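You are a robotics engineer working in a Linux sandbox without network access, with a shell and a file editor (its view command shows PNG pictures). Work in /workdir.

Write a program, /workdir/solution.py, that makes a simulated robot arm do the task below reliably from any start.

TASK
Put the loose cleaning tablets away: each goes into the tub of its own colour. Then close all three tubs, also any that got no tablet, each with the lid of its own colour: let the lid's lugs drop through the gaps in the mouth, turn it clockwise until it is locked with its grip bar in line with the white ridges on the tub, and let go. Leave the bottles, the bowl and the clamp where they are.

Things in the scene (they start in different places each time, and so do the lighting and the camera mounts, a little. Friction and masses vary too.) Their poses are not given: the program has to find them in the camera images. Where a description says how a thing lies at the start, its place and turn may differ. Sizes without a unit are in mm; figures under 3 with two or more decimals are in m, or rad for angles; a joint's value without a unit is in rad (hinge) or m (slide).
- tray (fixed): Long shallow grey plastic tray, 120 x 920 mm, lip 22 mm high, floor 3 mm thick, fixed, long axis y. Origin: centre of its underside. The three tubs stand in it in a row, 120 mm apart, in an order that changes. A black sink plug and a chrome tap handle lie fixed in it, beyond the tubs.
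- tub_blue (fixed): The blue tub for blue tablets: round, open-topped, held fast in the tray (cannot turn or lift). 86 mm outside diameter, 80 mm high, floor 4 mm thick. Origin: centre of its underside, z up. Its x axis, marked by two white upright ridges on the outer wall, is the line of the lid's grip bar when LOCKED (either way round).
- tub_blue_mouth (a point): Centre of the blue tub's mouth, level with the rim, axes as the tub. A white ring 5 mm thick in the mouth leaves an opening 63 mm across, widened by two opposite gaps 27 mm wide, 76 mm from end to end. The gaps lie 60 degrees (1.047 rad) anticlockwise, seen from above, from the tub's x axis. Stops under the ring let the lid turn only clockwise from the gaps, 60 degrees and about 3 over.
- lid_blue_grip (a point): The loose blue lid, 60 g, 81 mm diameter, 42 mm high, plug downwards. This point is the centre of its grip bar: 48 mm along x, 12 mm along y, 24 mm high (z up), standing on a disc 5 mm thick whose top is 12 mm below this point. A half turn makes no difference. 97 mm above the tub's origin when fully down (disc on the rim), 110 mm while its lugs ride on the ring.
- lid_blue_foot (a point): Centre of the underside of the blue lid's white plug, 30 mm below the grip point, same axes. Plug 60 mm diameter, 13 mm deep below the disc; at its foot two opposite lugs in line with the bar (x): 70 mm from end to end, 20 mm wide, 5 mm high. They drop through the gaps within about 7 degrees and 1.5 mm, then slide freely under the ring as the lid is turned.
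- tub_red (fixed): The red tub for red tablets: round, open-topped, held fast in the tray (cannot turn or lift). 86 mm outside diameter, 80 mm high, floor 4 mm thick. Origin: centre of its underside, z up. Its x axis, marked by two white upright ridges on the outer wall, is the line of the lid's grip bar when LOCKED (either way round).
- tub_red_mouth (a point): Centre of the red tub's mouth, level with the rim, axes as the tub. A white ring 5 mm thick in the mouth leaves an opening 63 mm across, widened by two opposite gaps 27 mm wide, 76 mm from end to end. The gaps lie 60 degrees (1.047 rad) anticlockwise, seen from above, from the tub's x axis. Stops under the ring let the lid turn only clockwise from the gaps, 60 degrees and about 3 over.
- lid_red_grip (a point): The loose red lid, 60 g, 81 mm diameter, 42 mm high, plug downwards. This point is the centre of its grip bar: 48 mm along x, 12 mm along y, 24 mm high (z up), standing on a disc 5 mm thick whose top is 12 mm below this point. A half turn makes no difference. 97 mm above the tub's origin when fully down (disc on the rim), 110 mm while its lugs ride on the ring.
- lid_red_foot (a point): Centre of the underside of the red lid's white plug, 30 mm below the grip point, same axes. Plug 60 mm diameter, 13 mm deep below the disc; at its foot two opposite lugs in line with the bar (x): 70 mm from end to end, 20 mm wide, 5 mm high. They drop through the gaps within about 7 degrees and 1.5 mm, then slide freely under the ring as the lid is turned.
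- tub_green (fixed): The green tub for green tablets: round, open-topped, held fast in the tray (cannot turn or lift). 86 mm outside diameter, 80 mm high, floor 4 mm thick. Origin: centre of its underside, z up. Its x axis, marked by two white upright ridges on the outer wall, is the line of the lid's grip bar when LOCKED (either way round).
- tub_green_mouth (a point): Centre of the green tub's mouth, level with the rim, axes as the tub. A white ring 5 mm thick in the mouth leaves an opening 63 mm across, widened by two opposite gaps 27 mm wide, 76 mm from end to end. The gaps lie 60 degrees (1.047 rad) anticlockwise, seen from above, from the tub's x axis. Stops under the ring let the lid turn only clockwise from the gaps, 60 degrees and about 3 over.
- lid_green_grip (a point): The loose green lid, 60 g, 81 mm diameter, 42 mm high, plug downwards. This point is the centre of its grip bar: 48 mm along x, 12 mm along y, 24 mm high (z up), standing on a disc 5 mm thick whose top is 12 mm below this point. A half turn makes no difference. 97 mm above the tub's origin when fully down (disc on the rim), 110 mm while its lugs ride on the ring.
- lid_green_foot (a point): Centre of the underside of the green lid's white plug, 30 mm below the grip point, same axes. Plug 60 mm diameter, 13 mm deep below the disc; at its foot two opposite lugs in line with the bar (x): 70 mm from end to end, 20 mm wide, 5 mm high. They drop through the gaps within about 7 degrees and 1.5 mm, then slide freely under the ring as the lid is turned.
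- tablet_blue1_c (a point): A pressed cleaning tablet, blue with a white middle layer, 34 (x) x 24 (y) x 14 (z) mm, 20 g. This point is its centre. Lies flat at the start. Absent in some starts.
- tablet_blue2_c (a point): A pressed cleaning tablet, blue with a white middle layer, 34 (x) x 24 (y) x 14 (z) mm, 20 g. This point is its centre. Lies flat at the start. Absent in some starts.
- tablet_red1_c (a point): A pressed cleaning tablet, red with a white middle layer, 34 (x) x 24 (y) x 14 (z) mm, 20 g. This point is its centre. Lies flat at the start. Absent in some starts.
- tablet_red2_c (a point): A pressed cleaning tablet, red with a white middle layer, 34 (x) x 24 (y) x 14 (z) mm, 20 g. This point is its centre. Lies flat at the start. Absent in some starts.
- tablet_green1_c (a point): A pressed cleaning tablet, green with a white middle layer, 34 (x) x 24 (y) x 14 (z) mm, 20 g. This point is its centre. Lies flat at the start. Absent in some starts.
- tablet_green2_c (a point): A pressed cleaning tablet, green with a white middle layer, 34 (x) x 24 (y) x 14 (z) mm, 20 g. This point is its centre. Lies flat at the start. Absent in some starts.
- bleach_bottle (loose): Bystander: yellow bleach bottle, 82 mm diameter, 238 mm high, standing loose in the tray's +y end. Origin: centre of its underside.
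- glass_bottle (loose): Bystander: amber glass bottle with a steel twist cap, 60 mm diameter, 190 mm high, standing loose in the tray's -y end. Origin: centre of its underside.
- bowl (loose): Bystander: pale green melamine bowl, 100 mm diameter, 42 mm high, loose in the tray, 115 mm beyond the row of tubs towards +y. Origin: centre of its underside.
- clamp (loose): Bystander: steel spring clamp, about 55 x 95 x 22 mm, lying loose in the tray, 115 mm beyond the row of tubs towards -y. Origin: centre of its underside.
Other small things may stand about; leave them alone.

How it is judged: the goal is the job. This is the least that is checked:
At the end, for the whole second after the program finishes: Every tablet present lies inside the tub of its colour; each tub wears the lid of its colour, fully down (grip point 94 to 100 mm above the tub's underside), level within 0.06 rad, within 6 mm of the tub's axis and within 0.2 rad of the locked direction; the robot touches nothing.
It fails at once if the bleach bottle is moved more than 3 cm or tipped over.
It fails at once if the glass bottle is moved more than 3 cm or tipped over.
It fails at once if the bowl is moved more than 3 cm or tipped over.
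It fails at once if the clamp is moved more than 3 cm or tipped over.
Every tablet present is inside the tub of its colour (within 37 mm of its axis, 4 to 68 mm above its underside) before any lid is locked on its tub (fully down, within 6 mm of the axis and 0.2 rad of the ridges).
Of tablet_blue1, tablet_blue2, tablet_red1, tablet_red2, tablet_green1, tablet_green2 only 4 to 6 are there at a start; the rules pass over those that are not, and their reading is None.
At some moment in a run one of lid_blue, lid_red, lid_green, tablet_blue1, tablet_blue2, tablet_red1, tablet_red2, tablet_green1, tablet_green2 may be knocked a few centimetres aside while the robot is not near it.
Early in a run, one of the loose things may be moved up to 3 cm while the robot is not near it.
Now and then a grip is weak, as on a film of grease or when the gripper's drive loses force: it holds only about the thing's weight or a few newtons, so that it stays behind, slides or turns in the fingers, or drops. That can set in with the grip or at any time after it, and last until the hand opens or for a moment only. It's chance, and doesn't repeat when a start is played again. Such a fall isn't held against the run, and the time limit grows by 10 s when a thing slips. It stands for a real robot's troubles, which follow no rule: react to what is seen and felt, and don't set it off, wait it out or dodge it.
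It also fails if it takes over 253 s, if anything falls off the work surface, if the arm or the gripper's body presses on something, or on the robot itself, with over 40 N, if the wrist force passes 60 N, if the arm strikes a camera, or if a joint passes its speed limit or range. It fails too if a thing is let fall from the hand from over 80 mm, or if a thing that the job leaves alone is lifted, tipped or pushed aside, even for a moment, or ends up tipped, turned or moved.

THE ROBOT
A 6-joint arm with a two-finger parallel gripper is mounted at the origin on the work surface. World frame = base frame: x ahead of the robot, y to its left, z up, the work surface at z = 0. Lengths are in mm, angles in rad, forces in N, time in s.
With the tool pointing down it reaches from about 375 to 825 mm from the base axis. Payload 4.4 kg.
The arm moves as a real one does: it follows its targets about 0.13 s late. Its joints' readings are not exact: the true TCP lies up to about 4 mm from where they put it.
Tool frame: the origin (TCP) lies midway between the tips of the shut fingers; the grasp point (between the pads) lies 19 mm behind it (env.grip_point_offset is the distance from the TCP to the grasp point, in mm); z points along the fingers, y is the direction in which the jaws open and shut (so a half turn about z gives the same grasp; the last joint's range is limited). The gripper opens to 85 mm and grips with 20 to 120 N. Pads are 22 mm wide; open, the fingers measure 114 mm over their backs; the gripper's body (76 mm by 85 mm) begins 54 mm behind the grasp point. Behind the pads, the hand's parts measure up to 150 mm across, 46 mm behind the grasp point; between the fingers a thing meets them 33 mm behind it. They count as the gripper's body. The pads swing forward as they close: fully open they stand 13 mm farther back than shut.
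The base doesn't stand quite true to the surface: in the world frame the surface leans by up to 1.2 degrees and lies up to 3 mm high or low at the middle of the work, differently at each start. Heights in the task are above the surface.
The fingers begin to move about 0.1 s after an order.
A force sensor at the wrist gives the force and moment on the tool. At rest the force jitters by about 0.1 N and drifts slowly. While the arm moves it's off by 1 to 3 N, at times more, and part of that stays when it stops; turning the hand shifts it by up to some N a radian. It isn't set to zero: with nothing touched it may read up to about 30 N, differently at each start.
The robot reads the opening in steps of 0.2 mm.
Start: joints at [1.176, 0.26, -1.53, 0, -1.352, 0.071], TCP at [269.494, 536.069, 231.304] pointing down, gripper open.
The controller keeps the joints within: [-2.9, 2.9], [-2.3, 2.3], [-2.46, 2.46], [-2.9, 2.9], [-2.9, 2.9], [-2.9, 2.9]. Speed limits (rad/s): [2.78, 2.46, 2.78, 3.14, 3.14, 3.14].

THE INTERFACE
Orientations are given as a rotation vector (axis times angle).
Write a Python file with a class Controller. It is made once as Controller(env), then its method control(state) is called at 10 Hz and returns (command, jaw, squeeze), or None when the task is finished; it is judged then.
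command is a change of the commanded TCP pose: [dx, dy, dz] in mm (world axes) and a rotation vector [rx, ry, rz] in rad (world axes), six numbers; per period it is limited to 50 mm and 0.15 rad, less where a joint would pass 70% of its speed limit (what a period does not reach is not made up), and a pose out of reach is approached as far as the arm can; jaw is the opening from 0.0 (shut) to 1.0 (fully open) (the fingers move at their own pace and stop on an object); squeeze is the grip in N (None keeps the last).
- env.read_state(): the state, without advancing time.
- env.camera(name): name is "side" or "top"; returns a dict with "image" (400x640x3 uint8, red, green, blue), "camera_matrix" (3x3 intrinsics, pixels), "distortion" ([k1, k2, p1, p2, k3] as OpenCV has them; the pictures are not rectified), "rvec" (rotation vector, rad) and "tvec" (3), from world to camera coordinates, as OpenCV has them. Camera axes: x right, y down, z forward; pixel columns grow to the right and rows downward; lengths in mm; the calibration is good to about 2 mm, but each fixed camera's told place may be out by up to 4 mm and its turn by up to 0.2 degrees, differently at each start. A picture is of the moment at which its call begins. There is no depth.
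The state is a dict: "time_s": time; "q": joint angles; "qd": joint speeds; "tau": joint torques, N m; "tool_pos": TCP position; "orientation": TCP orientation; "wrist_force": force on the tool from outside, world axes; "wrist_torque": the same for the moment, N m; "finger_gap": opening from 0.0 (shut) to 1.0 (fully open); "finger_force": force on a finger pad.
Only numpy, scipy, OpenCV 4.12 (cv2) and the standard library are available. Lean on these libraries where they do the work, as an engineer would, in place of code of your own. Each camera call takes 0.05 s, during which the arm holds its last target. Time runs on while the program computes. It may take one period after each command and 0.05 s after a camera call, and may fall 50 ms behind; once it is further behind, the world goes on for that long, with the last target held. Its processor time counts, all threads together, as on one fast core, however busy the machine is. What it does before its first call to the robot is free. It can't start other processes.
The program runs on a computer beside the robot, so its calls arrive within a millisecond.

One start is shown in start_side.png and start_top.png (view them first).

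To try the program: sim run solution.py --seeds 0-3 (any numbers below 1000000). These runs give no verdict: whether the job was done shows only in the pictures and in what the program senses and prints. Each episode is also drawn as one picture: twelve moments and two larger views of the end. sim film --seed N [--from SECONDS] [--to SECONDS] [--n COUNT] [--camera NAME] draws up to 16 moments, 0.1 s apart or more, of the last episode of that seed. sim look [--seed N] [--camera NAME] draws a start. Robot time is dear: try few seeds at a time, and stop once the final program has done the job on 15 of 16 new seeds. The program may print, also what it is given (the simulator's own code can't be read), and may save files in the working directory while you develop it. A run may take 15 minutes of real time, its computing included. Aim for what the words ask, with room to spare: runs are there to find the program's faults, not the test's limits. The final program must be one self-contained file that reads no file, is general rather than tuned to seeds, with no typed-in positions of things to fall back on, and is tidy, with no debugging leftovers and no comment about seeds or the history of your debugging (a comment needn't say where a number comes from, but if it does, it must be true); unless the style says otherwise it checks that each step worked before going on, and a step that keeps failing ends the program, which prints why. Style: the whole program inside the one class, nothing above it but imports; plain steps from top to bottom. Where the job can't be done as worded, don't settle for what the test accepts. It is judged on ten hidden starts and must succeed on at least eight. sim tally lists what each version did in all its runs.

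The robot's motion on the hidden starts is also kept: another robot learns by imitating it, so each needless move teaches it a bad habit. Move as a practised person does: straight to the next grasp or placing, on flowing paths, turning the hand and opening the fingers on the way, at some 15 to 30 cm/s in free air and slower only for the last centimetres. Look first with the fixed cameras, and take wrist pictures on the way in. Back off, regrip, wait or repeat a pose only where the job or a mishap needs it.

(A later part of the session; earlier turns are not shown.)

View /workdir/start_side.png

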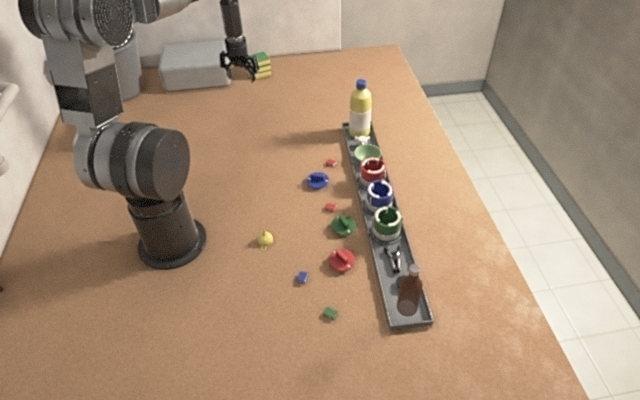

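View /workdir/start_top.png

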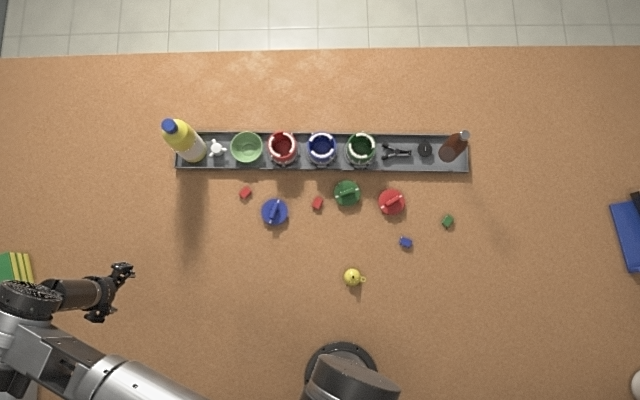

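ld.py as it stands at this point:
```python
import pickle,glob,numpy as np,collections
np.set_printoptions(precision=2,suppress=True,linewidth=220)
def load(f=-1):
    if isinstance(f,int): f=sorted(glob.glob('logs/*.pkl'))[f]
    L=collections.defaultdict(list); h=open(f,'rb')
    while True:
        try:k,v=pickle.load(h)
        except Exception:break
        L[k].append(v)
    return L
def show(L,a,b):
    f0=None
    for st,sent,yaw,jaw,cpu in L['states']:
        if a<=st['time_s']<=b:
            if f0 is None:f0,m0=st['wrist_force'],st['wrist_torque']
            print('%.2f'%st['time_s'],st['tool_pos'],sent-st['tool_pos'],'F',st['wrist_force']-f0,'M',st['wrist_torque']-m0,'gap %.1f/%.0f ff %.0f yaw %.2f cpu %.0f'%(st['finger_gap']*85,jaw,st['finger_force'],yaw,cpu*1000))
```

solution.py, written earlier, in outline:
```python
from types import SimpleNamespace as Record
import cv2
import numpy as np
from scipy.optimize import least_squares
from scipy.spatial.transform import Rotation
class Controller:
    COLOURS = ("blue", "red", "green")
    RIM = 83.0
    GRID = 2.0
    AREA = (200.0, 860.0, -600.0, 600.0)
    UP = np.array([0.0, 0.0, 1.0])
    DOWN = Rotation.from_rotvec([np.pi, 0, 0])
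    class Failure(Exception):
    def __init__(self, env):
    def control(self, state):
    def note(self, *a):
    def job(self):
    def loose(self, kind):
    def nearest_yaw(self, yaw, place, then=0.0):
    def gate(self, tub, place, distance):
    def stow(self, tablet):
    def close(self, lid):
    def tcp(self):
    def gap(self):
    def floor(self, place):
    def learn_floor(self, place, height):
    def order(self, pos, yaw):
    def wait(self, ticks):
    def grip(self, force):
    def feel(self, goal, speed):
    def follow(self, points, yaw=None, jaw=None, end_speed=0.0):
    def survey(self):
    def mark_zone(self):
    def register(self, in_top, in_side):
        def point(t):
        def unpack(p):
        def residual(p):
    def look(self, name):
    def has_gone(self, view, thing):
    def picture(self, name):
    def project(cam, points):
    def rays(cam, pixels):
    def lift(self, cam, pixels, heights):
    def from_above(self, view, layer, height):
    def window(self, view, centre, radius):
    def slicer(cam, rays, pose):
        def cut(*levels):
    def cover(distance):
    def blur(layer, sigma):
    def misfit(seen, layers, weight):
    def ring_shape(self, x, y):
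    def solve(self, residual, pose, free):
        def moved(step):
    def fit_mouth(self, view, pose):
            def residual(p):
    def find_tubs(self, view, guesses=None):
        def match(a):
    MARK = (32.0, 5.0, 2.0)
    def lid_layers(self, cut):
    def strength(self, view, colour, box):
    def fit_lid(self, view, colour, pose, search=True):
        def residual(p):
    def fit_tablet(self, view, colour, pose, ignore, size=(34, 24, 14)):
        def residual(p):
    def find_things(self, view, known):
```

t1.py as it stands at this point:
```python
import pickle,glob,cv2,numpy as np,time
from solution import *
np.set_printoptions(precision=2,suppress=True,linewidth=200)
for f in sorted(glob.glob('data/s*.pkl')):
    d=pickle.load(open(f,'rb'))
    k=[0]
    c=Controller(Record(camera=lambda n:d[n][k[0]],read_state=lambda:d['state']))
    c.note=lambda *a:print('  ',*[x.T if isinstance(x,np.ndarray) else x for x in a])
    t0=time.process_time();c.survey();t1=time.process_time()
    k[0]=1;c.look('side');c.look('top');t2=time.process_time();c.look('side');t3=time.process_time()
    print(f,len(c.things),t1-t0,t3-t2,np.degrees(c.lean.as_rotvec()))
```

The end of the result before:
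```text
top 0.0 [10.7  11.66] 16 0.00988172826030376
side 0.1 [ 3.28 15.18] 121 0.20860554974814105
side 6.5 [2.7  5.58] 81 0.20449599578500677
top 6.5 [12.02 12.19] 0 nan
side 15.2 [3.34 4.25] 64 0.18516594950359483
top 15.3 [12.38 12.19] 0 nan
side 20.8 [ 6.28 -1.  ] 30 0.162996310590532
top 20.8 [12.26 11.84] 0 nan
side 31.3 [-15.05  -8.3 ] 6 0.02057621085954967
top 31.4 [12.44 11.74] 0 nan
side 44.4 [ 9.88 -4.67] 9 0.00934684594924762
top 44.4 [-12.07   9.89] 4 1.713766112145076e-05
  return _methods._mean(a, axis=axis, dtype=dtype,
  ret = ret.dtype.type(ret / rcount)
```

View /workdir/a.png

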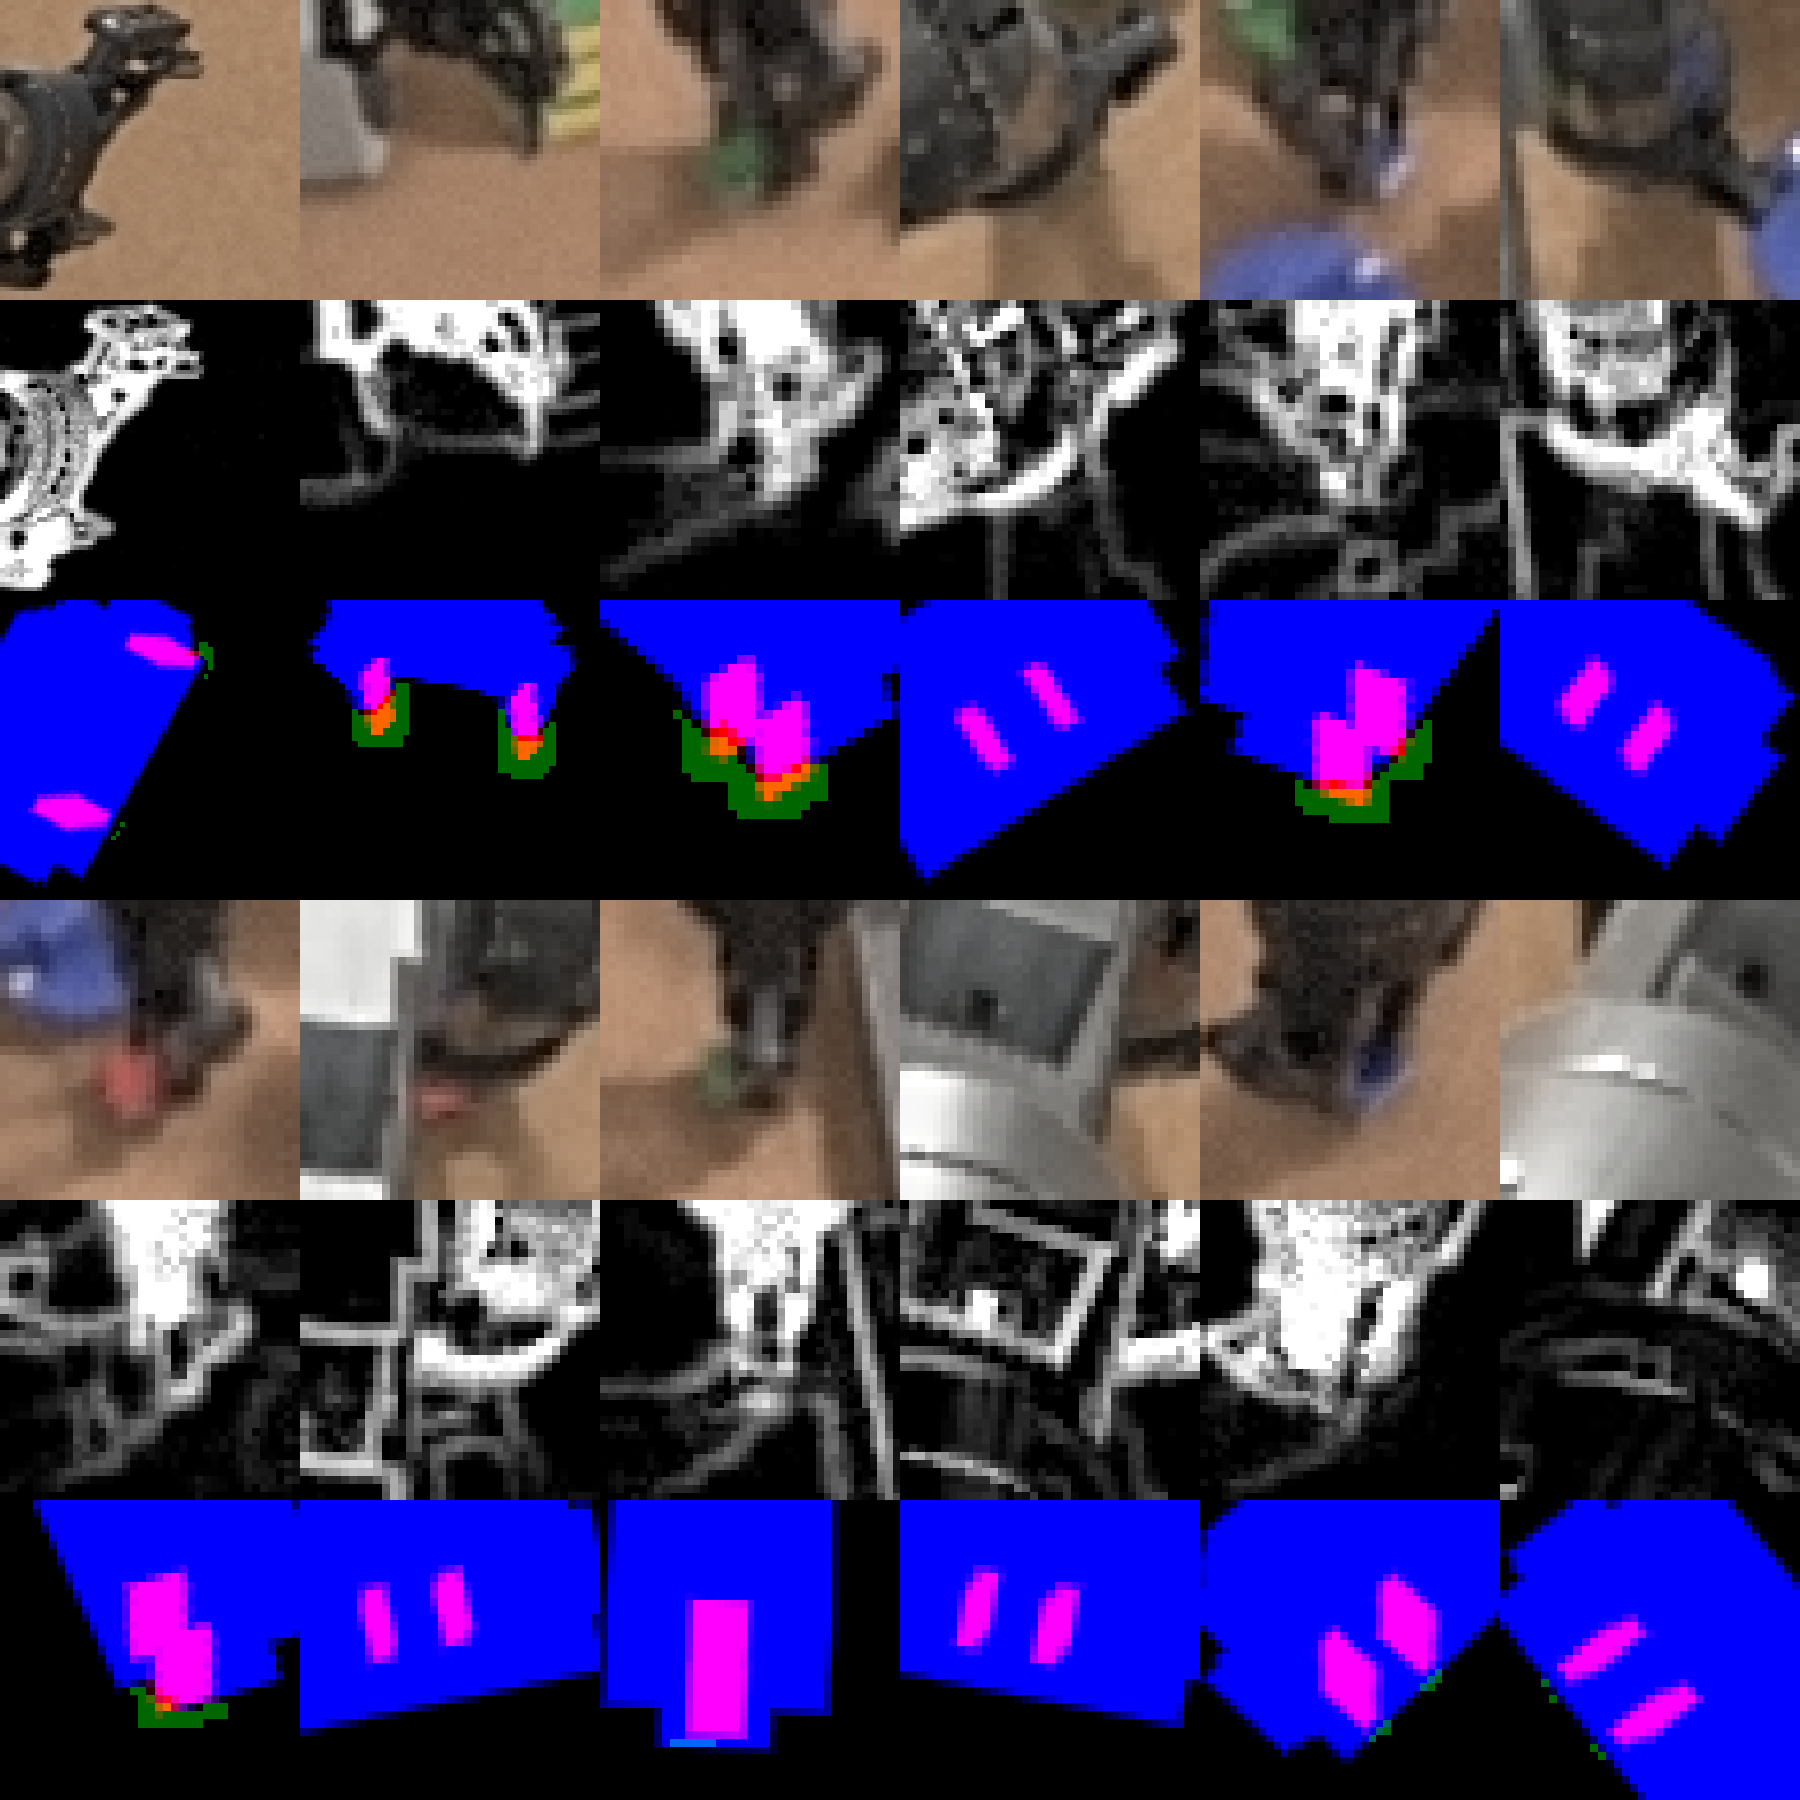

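```bash
cd /workdir; cat > t2.py <<'E'
from ld import *
import cv2,sys,itertools
from solution import *
L=load(-1); lean,org,cams,tubs=L['cal'][0]
cur={}
c=Controller(Record(camera=lambda n:cur['d'],read_state=lambda:cur['st'])); c.cameras=cams;c.lean=lean;c.origin=org
def parts(g):
    a=np.arcsin((g/2-5.7)/57.5); y,h=g/2+7.5,102-57.5*np.cos(a)
    b=0.58-a
    crank=(30.6+31.7*np.cos(b),108-31.7*np.sin(b)); kn=(y+18,h+6.5)
    links=[((y-4,h-41),(y-4,h-8),11,3.5),((y+1,h-20),(y,h),11,5),((y,h),kn,13,5.5),(kn,crank,11,5.5),(crank,(30.6,108),11,5.5),((y,h),(13.2,102),19,5.5)]
    out=[]
    for p,q,w,r in links:
        for s in(1,-1):
            out.append([(x,s*(e[0]+dy),e[1]+dh) for e in(p,q) for x in(-w,w) for dy in(-r,r) for dh in (-r,r)])
    t=np.linspace(0,2*np.pi,16)
    out.append([(x,yy,hh) for x,hh in((-20,90),(20,90),(-30,115),(30,115)) for yy in(-38,38)]+[(38*np.cos(k),40*np.sin(k),hh) for k in t for hh in(125,200)])
    return [np.array(o) for o in out]
T=[];first={}
for n,st,d,tag in L['shots']:
    cur.update(d=d,st=st); v=c.picture(n); p=c.tcp(); g=c.gap()
    first.setdefault(n,v)
    if st['time_s']>1 and (n=='top' or tag not in('gripped','held')): continue
    R=(lean.inv()*Rotation.from_rotvec(st['orientation'])).as_matrix()*[1,-1,-1]
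    box,rays=c.window(v,p+[0,0,55],100); o=np.array([box[1].start,box[0].start]); H,W=rays.shape[:2]
    im=np.zeros((H*4,W*4),np.uint8)
    for q in parts(g):
        px=(c.project(v.cam,q@R.T+p)-o+.5)*4-.5
        cv2.fillConvexPoly(im,cv2.convexHull(np.rint(px*16).astype(np.int32)),255,shift=4)
    m=cv2.GaussianBlur(cv2.resize(im,(W,H),interpolation=cv2.INTER_AREA).astype(np.float32)/255,(0,0),.7)
    I=d['image'].astype(np.float32)
    lum=I.max(2);lum/=np.median(lum); ch=I[...,0]-I[...,2];ch/=np.median(ch)
    F=[np.clip((.8-lum)/.4,0,1),np.clip((.7-ch)/.45,0,1)]; F.append(np.minimum(*F))
    known=cv2.erode(first[n].bare.astype(np.uint8),np.ones((3,3)))[box] if st['time_s']>1 else np.ones((H,W))
    out=[]
    for f in F:
        f=f[box]
        def cost(s): return np.sum(known*(cv2.warpAffine(m,np.float32([[1,0,s[0]],[0,1,s[1]]]),(W,H),flags=cv2.INTER_CUBIC,borderMode=cv2.BORDER_REPLICATE)-f)**2)
        s=np.array(min(itertools.product(range(-5,6),repeat=2),key=cost),float)
        for st_ in(.5,.25,.12): s=min([s+st_*np.array(k) for k in itertools.product((-1,0,1),repeat=2)],key=cost)
        cc=p+[0,0,55]
        out.append((c.lift(v.cam,c.project(v.cam,[cc])+s,cc[2])[0]-cc)[:2])
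    print(n,tag,'%.1f'%st['time_s'],p,*out)
    Rz=lambda a:cv2.resize(a,(300,300),interpolation=cv2.INTER_NEAREST)
    mm=cv2.warpAffine(m,np.float32([[1,0,s[0]],[0,1,s[1]]]),(W,H))
    T.append(np.vstack([Rz(d['image'][box][...,::-1]),Rz((np.dstack([(1-known)*.4,f,mm])*255).astype(np.uint8))]))
cv2.imwrite('a.png',np.vstack([np.hstack(T[:6]),np.hstack(T[6:12])]))
# marks
print('marks')
for n,st,d,tag in L['shots']:
    if tag not in('gripped','held','hover','landed','turned') or st['time_s']<50: continue
    cur.update(d=d,st=st); v=c.picture(n); p=c.tcp()
    xa=(lean.inv()*Rotation.from_rotvec(st['orientation'])).apply([1,0,0])
    dog=cv2.GaussianBlur(v.white,(0,0),.7)-cv2.GaussianBlur(v.white,(0,0),1.6)
    for s in(1,-1):
        q=p+s*32*xa+[6,0,-8]; u,w=np.rint(c.project(v.cam,q)).astype(int)
        patch=dog[w-3:w+4,u-3:u+4]; i,j=np.unravel_index(patch.argmax(),patch.shape); i+=w-3;j+=u-3
        sub=lambda a,b,cc:.5*(a-cc)/(a-2*b+cc)
        px=np.array([j+sub(*dog[i,j-1:j+2]),i+sub(*dog[i-1:i+2,j])])
        t=np.linspace(0,2*np.pi,17)[:-1]; ri,rj=np.rint(i+2.6*np.sin(t)).astype(int),np.rint(j+2.6*np.cos(t)).astype(int)
        col=max(v.masks,key=lambda k:v.masks[k][ri,rj].sum())
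        print(n,tag,'%.1f'%st['time_s'],s,c.lift(v.cam,px[None],q[2])[0,:2]-(p+s*32*xa)[:2],'dog %.0f'%dog[i,j],col,v.masks[col][ri,rj].mean(),v.white[i,j],np.percentile(v.white[ri,rj],[0,50,100]))
E
python3 t2.py
```

View /workdir/a.png

```text
top  0.0 [269.54 538.48 223.75] [4.01 8.7 ] [ 4.59 10.25] [ 4.31 10.51]
side  0.1 [269.54 538.48 223.75] [3.21 6.51] [-3.79 15.55] [ 3.32 12.71]
side gripped 6.5 [401.61 170.01   4.17] [ 4.37 14.53] [ 6.14 28.99] [ 6.14 28.99]
side gripped 15.2 [506.09  64.33   3.62] [5.17 9.73] [ 6.91 21.85] [ 7.   22.45]
side gripped 20.8 [494.05 -84.69  13.67] [0.52 3.45] [ 0.83 23.94] [ 0.47 23.99]
side gripped 31.3 [ 538.83 -217.87   10.94] [10.99 -1.74] [15.61 18.8 ] [15.61 18.8 ]
side gripped 44.4 [ 453.83 -414.35    6.35] [ 2.43 -3.26] [3.86 8.06] [3.86 8.06]
side gripped 52.0 [475.45 -14.62  25.85] [6.31 2.77] [ 6.92 24.54] [ 6.92 24.54]
side held 53.7 [559.5    5.47 125.75] [ 8.18 -5.71] [  7.79 -26.98] [13.68 -7.15]
side gripped 65.0 [504.04 157.5   26.29] [ 7.84 28.85] [10.38 28.45] [10.38 28.45]
side held 66.6 [568.2  154.84 125.42] [  8.22 -12.13] [ 11.37 -31.42] [ 14.35 -14.3 ]
side gripped 75.3 [ 328.25 -166.31   23.37] [2.19 0.57] [ 0.8  11.34] [ 0.8  11.34]
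side held 77.9 [ 553.01 -114.1   127.9 ] [10.07 -2.09] [17.96 16.6 ] [17.96 16.6 ]
marks
side gripped 52.0 1 [ 2.2  -1.42] dog 35 blue 0.375 158.0 [ 36.   86.5 113. ]
side gripped 52.0 -1 [-1.05 -2.12] dog 32 blue 0.75 152.0 [57.  82.5 95. ]
top gripped 52.1 1 [0.54 0.72] dog 12 red 0.0 90.0 [25.  60.5 82. ]
top gripped 52.1 -1 [-0.89 -2.93] dog 44 blue 0.8125 169.0 [ 49.   64.5 105. ]
side held 53.7 1 [ 5.33 14.36] dog 17 blue 0.0625 102.0 [33.  75.5 98. ]
side held 53.7 -1 [ 4.27 -4.02] dog 63 blue 0.8125 227.0 [ 49.   84.5 115. ]
top held 53.7 1 [-8.7   9.37] dog 35 blue 0.375 201.0 [ 66.  102.5 239. ]
top held 53.7 -1 [ 3.3  -6.45] dog 66 blue 0.75 255.0 [ 60.  96. 198.]
side hover 55.0 1 [4.98 4.36] dog 19 blue 0.3125 140.0 [ 23.  81. 253.]
side hover 55.0 -1 [ 3.32 -9.17] dog 54 blue 1.0 216.0 [ 49.  92. 137.]
top hover 55.0 1 [ 4.37 -2.41] dog 78 blue 0.5625 255.0 [ 19.  79. 194.]
top hover 55.0 -1 [ 2.44 -3.92] dog 71 blue 1.0 255.0 [ 48.  97. 145.]
side landed 60.2 1 [8.78 6.41] dog 16 blue 0.3125 101.0 [36. 70. 81.]
side landed 60.2 -1 [ 2.76 -9.15] dog 56 blue 1.0 206.0 [54. 81. 96.]
top landed 60.2 1 [ 4.49 -2.44] dog 81 blue 0.75 255.0 [ 22.  87. 131.]
top landed 60.2 -1 [ 2.62 -4.26] dog 72 blue 1.0 255.0 [ 46.  96. 134.]
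side turned 61.6 1 [ 7.41 -2.63] dog 13 blue 0.4375 91.0 [41.  62.5 95. ]
side turned 61.6 -1 [ 1.76 -8.13] dog 40 blue 1.0 165.0 [ 46.   69.5 106. ]
top turned 61.6 1 [16.03 -7.  ] dog 10 red 0.0 63.0 [18.  49.5 64. ]
top turned 61.6 -1 [ 0.7  -4.33] dog 63 blue 1.0 222.0 [ 47.  82. 129.]
side gripped 65.0 1 [1.92 3.22] dog 39 green 0.625 176.0 [ 36.  93. 129.]
side gripped 65.0 -1 [1.38 3.49] dog 21 green 0.5625 113.0 [32.  59.5 85. ]
top gripped 65.1 1 [  0.36 -10.1 ] dog 26 red 0.0 122.0 [ 7. 53. 65.]
top gripped 65.1 -1 [0.52 3.27] dog 33 green 0.875 128.0 [38. 46. 72.]
side held 66.6 1 [2.41 1.12] dog 55 green 0.75 216.0 [ 47.   95.5 127. ]
side held 66.6 -1 [1.84 1.47] dog 20 green 0.5625 112.0 [ 40.  60. 103.]
top held 66.6 1 [ 2.28 -8.1 ] dog 12 red 0.0 72.0 [13.  53.5 77. ]
top held 66.6 -1 [-0.24 -0.71] dog 45 green 0.8125 167.0 [32.  62.5 88. ]
side hover 67.9 1 [2.86 0.13] dog 53 green 0.4375 214.0 [ 57.  88. 130.]
side hover 67.9 -1 [ 1.27 -1.73] dog 27 green 0.8125 134.0 [43.  70.5 99. ]
top hover 67.9 1 [12.71 10.43] dog 12 red 0.0 72.0 [18.  44.5 78. ]
top hover 67.9 -1 [-0.03 -0.78] dog 33 green 1.0 138.0 [38.  67.5 94. ]
side landed 70.9 1 [3.38 0.14] dog 54 green 0.5 203.0 [ 46.  79. 103.]
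side landed 70.9 -1 [ 0.89 -0.82] dog 30 green 0.9375 137.0 [38.  67.5 89. ]
top landed 70.9 1 [15.19 -3.12] dog 11 red 0.0 70.0 [24. 47. 73.]
top landed 70.9 -1 [-0.14 -1.64] dog 34 green 1.0 139.0 [ 44.   56.5 107. ]
side gripped 75.3 1 [7.05 5.16] dog 23 red 0.3125 113.0 [  8.   75.5 136. ]
side gripped 75.3 -1 [4.6  0.81] dog 43 red 0.875 183.0 [ 67.   82.5 114. ]
top gripped 75.4 1 [-1.27 -0.32] dog 3 red 0.0 138.0 [121. 132. 137.]
top gripped 75.4 -1 [ 13.35 -10.33] dog 24 red 0.0 167.0 [ 57.  120.5 177. ]
side held 77.9 1 [7.02 3.92] dog 59 red 0.5625 213.0 [ 28.  87. 150.]
side held 77.9 -1 [5.24 3.89] dog 24 red 0.75 115.0 [35.  55.5 83. ]
top held 77.9 1 [ 12.93 -10.58] dog 42 red 0.0 255.0 [ 35.  131.5 249. ]
top held 77.9 -1 [4.41 0.26] dog 31 red 0.8125 133.0 [ 40.  50. 110.]
side hover 79.2 1 [4.97 2.79] dog 47 red 0.6875 191.0 [ 33.   98.5 174. ]
side hover 79.2 -1 [3.91 2.77] dog 22 red 0.8125 116.0 [40.  64.5 95. ]
top hover 79.2 1 [24.43  0.83] dog 55 red 0.0 229.0 [ 42.  65. 255.]
top hover 79.2 -1 [ 3.99 -0.16] dog 35 red 1.0 128.0 [33.  50.5 80. ]
side landed 83.2 1 [5.37 2.73] dog 53 red 0.375 213.0 [ 32.  89. 165.]
side landed 83.2 -1 [4.41 3.24] dog 20 red 1.0 111.0 [51. 65. 89.]
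top landed 83.2 1 [3.63 3.16] dog 52 red 0.0 222.0 [ 26.  68. 255.]
top landed 83.2 -1 [ 4.06 -0.24] dog 35 red 1.0 134.0 [43. 52. 71.]
side turned 85.7 1 [6.39 4.98] dog 39 red 0.75 211.0 [ 91.  111.5 180. ]
side turned 85.7 -1 [5.94 5.86] dog 64 red 0.25 220.0 [ 26.  78. 125.]
top turned 85.7 1 [13.93  1.33] dog 12 red 0.0 72.0 [19. 41. 69.]
top turned 85.7 -1 [17.27 -1.59] dog 44 red 0.0 255.0 [ 79.  138.5 255. ]
```

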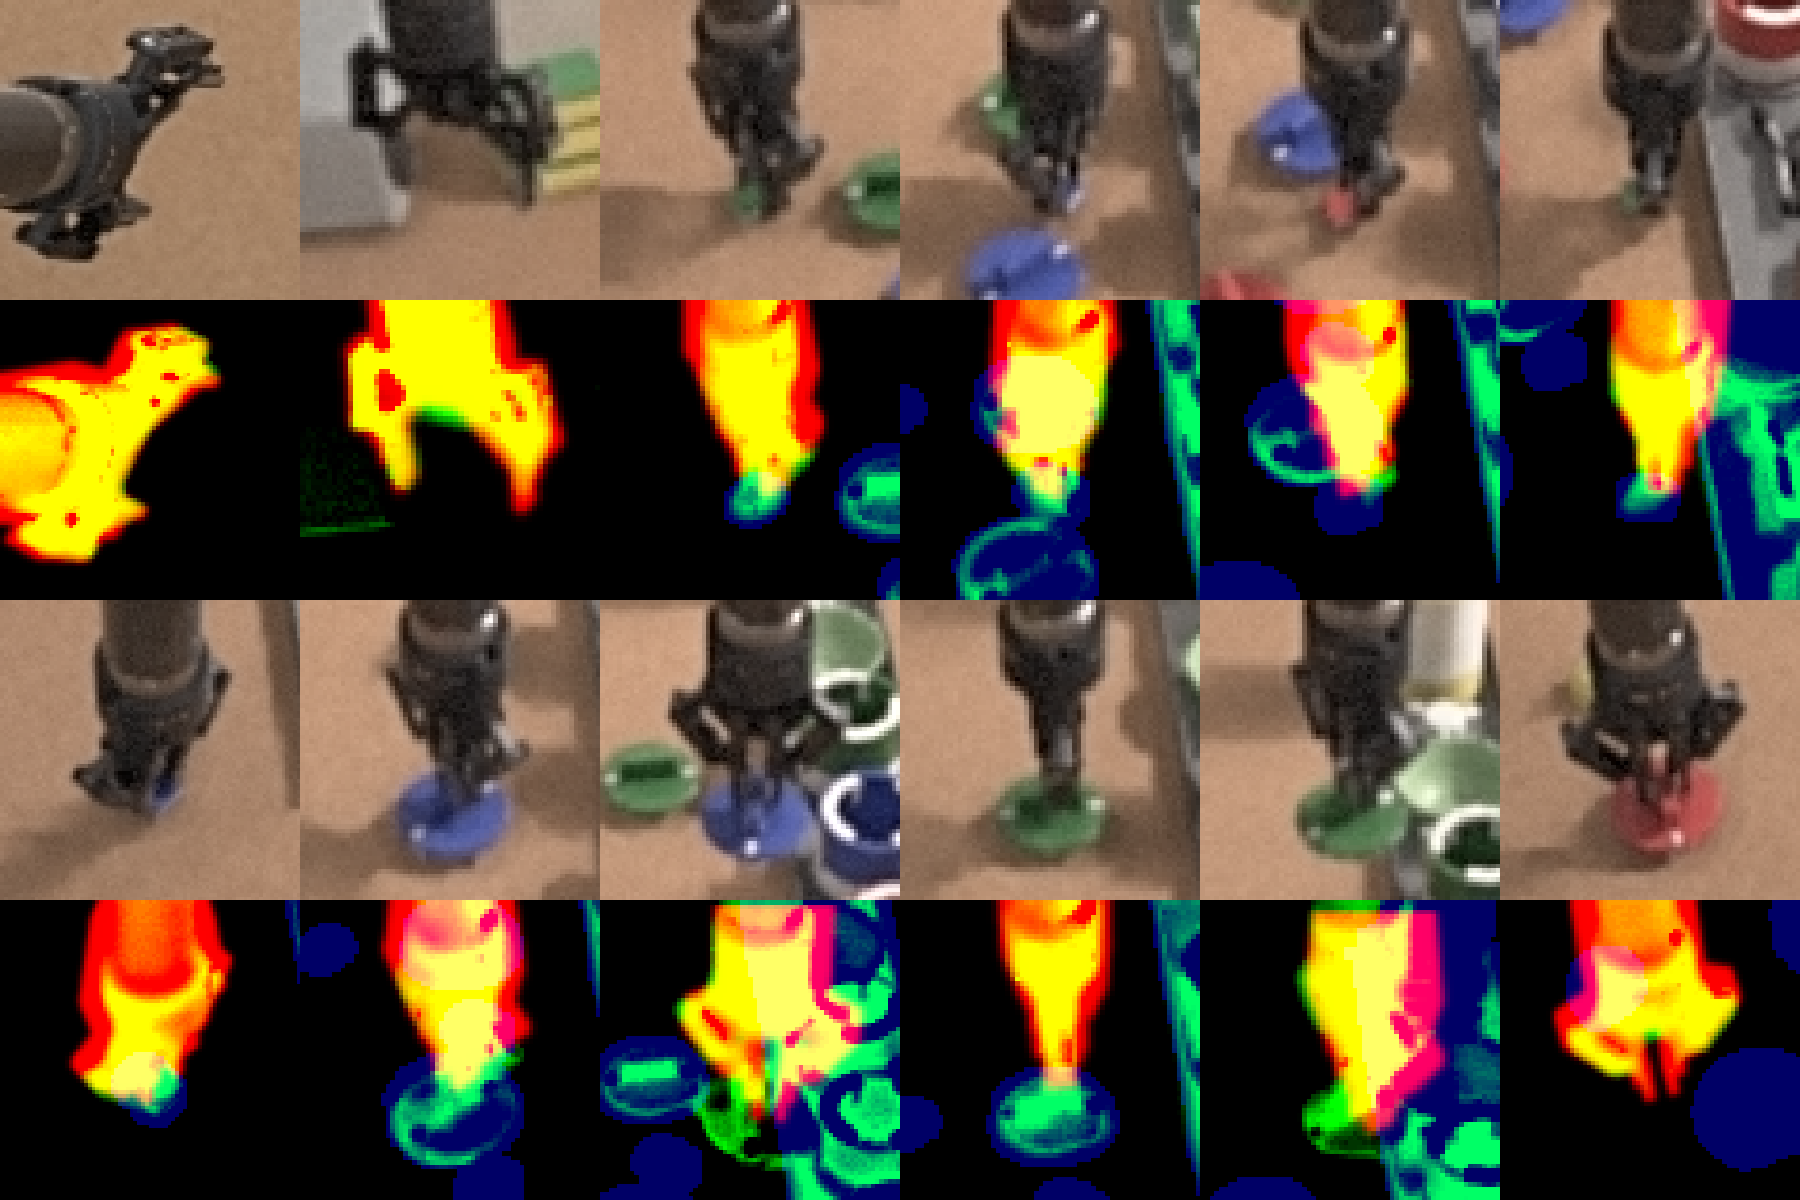

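```bash
cd /workdir; cat > t3.py <<'E'
from ld import *
import cv2,sys,itertools
from solution import *
L=load(-1); lean,org,cams,tubs=L['cal'][0]
cur={}
c=Controller(Record(camera=lambda n:cur['d'],read_state=lambda:cur['st'])); c.cameras=cams;c.lean=lean;c.origin=org
P=dict(pw=11,pr=3.3,fw=11,fr=4,fo=1,fh=20,kw=11,kr=4.5,ky=18,kh=6.5,cw=9,cr=4.5,b=0.58,sw=18,sr=4.5,bx=20,by=36,bh=90,b2x=28,b2h=110,rx=36,ry=37,rh=120,top=165,ar=28)
def parts(g,P):
    P=Record(**P)
    a=np.arcsin((g/2-5.7)/57.5); y,h=g/2+7.5,102-57.5*np.cos(a)
    b=P.b-a
    crank=(30.6+31.7*np.cos(b),108-31.7*np.sin(b)); kn=(y+P.ky,h+P.kh)
    links=[((y-4,h-41),(y-4,h-8),P.pw,P.pr),((y+P.fo,h-P.fh),(y,h),P.fw,P.fr),((y,h),kn,P.kw,P.kr),(kn,crank,P.cw,P.cr),(crank,(30.6,108),P.cw,P.cr),((y,h),(13.2,102),P.sw,P.sr)]
    out=[]
    for p,q,w,r in links:
        for s in(1,-1):
            out.append([(x,s*(e[0]+dy),e[1]+dh) for e in(p,q) for x in(-w,w) for dy in(-r,r) for dh in (-r,r)])
    t=np.linspace(0,2*np.pi,16)
    out.append([(x,yy,hh) for x,hh in((-P.bx,P.bh),(P.bx,P.bh)) for yy in(-P.by,P.by)]+[(P.rx*np.cos(k),P.ry*np.sin(k),hh) for k in t for hh in(P.rh,P.top)])
    out.append([(P.ar*np.cos(k),P.ar*np.sin(k),hh) for k in t for hh in(150,260)])
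    return [np.array(o) for o in out]
S=[];first={}
def add(c,n,st,d,tag):
    cur.update(d=d,st=st); v=c.picture(n); p=c.tcp(); g=c.gap()
    first.setdefault(n,v)
    R=(c.lean.inv()*Rotation.from_rotvec(st['orientation'])).as_matrix()*[1,-1,-1]
    box,rays=c.window(v,p+[0,0,55],100)
    I=d['image'].max(2).astype(np.float32); I=np.minimum(I/np.median(I),1)[box]
    known=cv2.erode(first[n].bare.astype(np.uint8),np.ones((3,3)))[box] if st['time_s']>1 else 1
    G=np.dstack([cv2.Sobel(I,-1,1,0)*known,cv2.Sobel(I,-1,0,1)*known]).astype(np.float32)
    S.append((n,tag,st['time_s'],v.cam,p,g,R,box,G,d['image'][box]))
for n,st,d,tag in L['shots']:
    if st['time_s']<1 or (n=='side' and tag in('gripped','held','end')): add(c,n,st,d,tag)
for f in sorted(glob.glob('data/s*.pkl')):
    d=pickle.load(open(f,'rb')); c2=Controller(Record(camera=lambda n:d[n][0],read_state=lambda:d['state'])); c2.survey()
    for n in('top','side'): add(c2,n,d['state'],d[n][0],f)
def fit(s,P):
    n,tag,t,cam,p,g,R,box,G,img=s; o=np.array([box[1].start,box[0].start]); H,W=G.shape[:2]
    im=np.zeros((H*8,W*8),np.uint8)
    for q in parts(g,P):
        px=(c.project(cam,q@R.T+p)-o+.5)*8-.5
        cv2.fillConvexPoly(im,cv2.convexHull(np.rint(px).astype(np.int32)),255)
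    m=cv2.resize(im,(W,H),interpolation=cv2.INTER_AREA).astype(np.float32)/-255
    M=np.dstack([cv2.Sobel(m,-1,1,0),cv2.Sobel(m,-1,0,1)])[6:-6,6:-6]
    sc=cv2.matchTemplate(G,M,cv2.TM_CCORR_NORMED); i,j=np.unravel_index(sc[1:-1,1:-1].argmax(),(11,11)); i+=1;j+=1
    sub=lambda a,b,cc:np.clip(.5*(a-cc)/(a-2*b+cc),-1,1)
    dj,di=sub(*sc[i,j-1:j+2]),sub(*sc[i-1:i+2,j]); sh=np.array([j-6+dj,i-6+di])
    peak=sc[i,j]+.25*dj*(sc[i,j+1]-sc[i,j-1])+.25*di*(sc[i+1,j]-sc[i-1,j])
    cc=p+[0,0,55]
    return peak,(c.lift(cam,c.project(cam,[cc])+sh,cc[2])[0]-cc)[:2],im,sh
tot=lambda P:np.mean([fit(s,P)[0] for s in S])
best=tot(P);print(best)
for step in(3,2,1,1):
    for k in P:
        if k in('pw','pr','b2x','b2h'):continue
        for sg in(1,-1):
            while True:
                Q=dict(P);Q[k]+=sg*step*(.04 if k=='b' else .5 if k[-1]=='r' else 1); v=tot(Q)
                if v>best+2e-4:best,P=v,Q
                else:break
    print(best,P)
T=[]
for s in S:
    pk,e,im,sh=fit(s,P); print(*s[:2],'%.1f'%s[2],s[4],'%.2f'%pk,e)
    I=cv2.resize(s[-1][...,::-1],im.shape[::-1],interpolation=cv2.INTER_CUBIC)
    cv2.drawContours(I,cv2.findContours(im,cv2.RETR_LIST,1)[0],-1,(0,255,0),1,offset=tuple(np.rint(sh*8).astype(int).tolist())); T.append(cv2.resize(I,(450,450)))
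cv2.imwrite('a.png',np.vstack([np.hstack(T[i:i+4]) for i in(0,4,8)]))
E
time python3 t3.py
```

View /workdir/a.png

```text
0.51890856
0.5734979 {'pw': 11, 'pr': 3.3, 'fw': 11, 'fr': 4, 'fo': -2, 'fh': 32, 'kw': 11, 'kr': 4.5, 'ky': 18, 'kh': 3.5, 'cw': 9, 'cr': 4.5, 'b': 0.7, 'sw': 15, 'sr': 3.0, 'bx': 2, 'by': 36, 'bh': 87, 'b2x': 28, 'b2h': 110, 'rx': 36, 'ry': 37, 'rh': 123, 'top': 174, 'ar': 28}
0.6163994 {'pw': 11, 'pr': 3.3, 'fw': 9, 'fr': 5.0, 'fo': -2, 'fh': 34, 'kw': 5, 'kr': 4.5, 'ky': 18, 'kh': 3.5, 'cw': 11, 'cr': 4.5, 'b': 0.7, 'sw': 15, 'sr': 3.0, 'bx': 2, 'by': 34, 'bh': 69, 'b2x': 28, 'b2h': 110, 'rx': 36, 'ry': 37, 'rh': 125, 'top': 176, 'ar': 28}
0.6200856 {'pw': 11, 'pr': 3.3, 'fw': 8, 'fr': 5.5, 'fo': -2, 'fh': 34, 'kw': 6, 'kr': 4.5, 'ky': 18, 'kh': 4.5, 'cw': 11, 'cr': 4.5, 'b': 0.6599999999999999, 'sw': 15, 'sr': 3.0, 'bx': 1, 'by': 34, 'bh': 69, 'b2x': 28, 'b2h': 110, 'rx': 36, 'ry': 36, 'rh': 126, 'top': 177, 'ar': 28}
0.620847 {'pw': 11, 'pr': 3.3, 'fw': 7, 'fr': 5.5, 'fo': -2, 'fh': 34, 'kw': 6, 'kr': 4.5, 'ky': 18, 'kh': 4.5, 'cw': 11, 'cr': 4.0, 'b': 0.6599999999999999, 'sw': 15, 'sr': 3.0, 'bx': 1, 'by': 34, 'bh': 69, 'b2x': 28, 'b2h': 110, 'rx': 36, 'ry': 36, 'rh': 126, 'top': 177, 'ar': 28}
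top  0.0 [269.54 538.48 223.75] 0.64 [4.4  5.91]
side  0.1 [269.54 538.48 223.75] 0.73 [ 3.27 10.24]
side gripped 6.5 [401.61 170.01   4.17] 0.64 [4.83 6.28]
side gripped 15.2 [506.09  64.33   3.62] 0.43 [4.2  4.06]
side gripped 20.8 [494.05 -84.69  13.67] 0.41 [3.83 1.89]
side gripped 31.3 [ 538.83 -217.87   10.94] 0.46 [4.84 5.72]
side gripped 44.4 [ 453.83 -414.35    6.35] 0.62 [ 2.03 -2.87]
side gripped 52.0 [475.45 -14.62  25.85] 0.48 [4.63 5.26]
side held 53.7 [559.5    5.47 125.75] 0.43 [4.89 3.54]
side gripped 65.0 [504.04 157.5   26.29] 0.64 [ 7.13 18.31]
side held 66.6 [568.2  154.84 125.42] 0.45 [5.81 3.32]
side gripped 75.3 [ 328.25 -166.31   23.37] 0.58 [3.37 0.3 ]
side held 77.9 [ 553.01 -114.1   127.9 ] 0.45 [5.36 2.52]
side end 86.9 [651.57 -92.63 145.44] 0.41 [ 2.82 -0.18]
top data/s0_879.pkl 0.0 [265.7  536.56 226.47] 0.65 [0.96 7.05]
side data/s0_879.pkl 0.0 [265.7  536.56 226.47] 0.83 [0.34 9.49]
top data/s1_884.pkl 0.0 [272.75 536.24 233.27] 0.64 [2.81 0.66]
side data/s1_884.pkl 0.0 [272.75 536.24 233.27] 0.75 [4.03 2.53]
top data/s2_882.pkl 0.0 [271.81 538.61 226.27] 0.66 [6.16 5.43]
side data/s2_882.pkl 0.0 [271.81 538.61 226.27] 0.77 [4.85 8.18]
top data/s3_880.pkl 0.0 [269.6  538.42 224.01] 0.64 [4.35 5.89]
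side data/s3_880.pkl 0.0 [269.6  538.42 224.01] 0.73 [ 3.29 10.07]
top data/s4_2073.pkl 0.0 [267.8  535.72 228.71] 0.63 [1.31 3.12]
side data/s4_2073.pkl 0.0 [267.8  535.72 228.71] 0.79 [-1.64  5.14]
top data/s5_2076.pkl 0.0 [270.   539.58 223.2 ] 0.66 [2.91 3.41]
side data/s5_2076.pkl 0.0 [270.   539.58 223.2 ] 0.82 [0.93 7.58]
top data/s6_2082.pkl 0.0 [271.93 539.05 225.36] 0.65 [-1.98  1.66]
side data/s6_2082.pkl 0.0 [271.93 539.05 225.36] 0.77 [-1.94  3.88]
top data/s7_2079.pkl 0.0 [266.96 535.7  227.62] 0.65 [0.29 4.29]
side data/s7_2079.pkl 0.0 [266.96 535.7  227.62] 0.64 [0.58 1.42]

real	1m27.585s
user	1m26.873s
sys	0m1.189s
```

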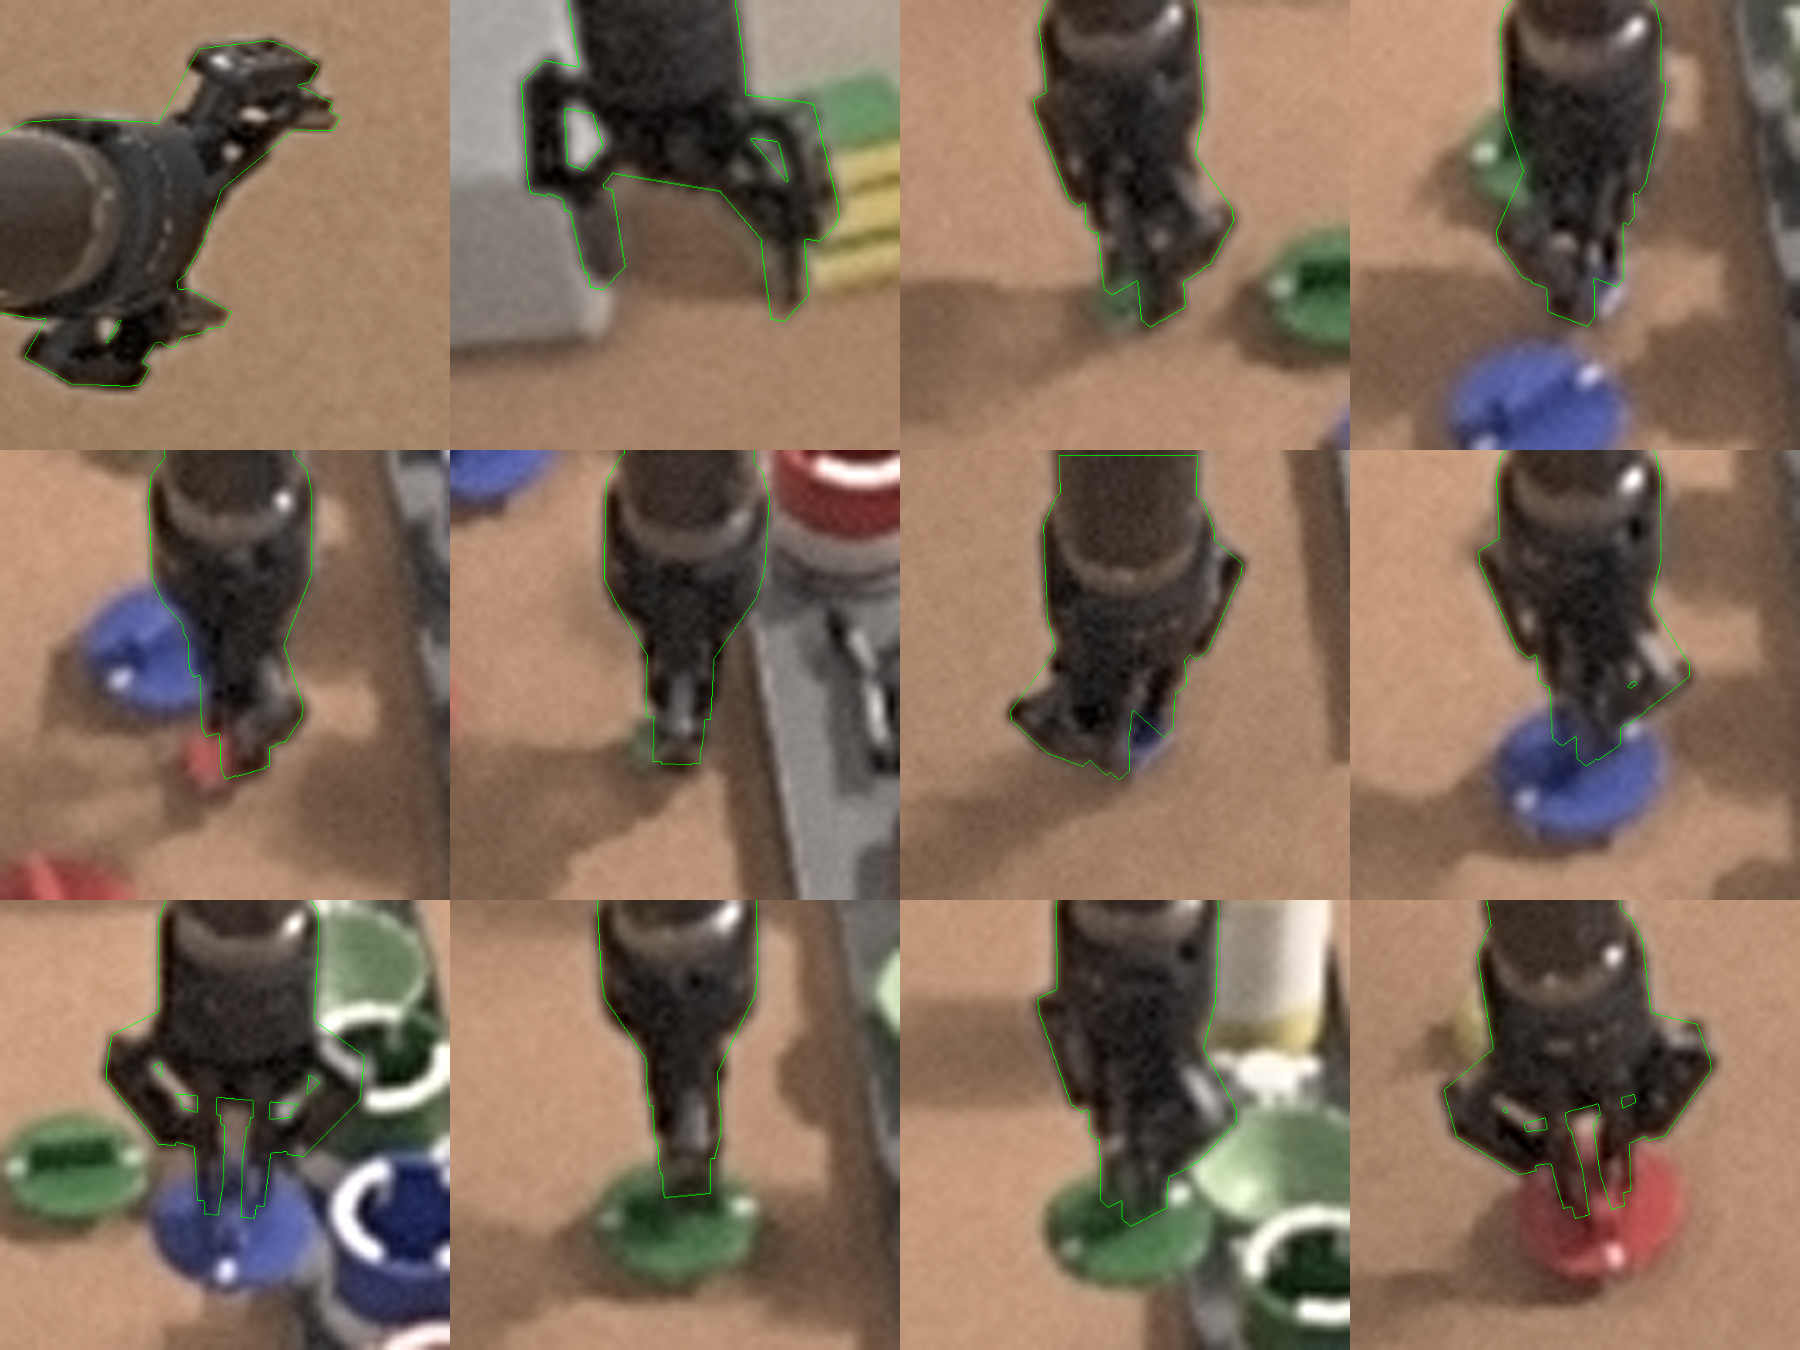

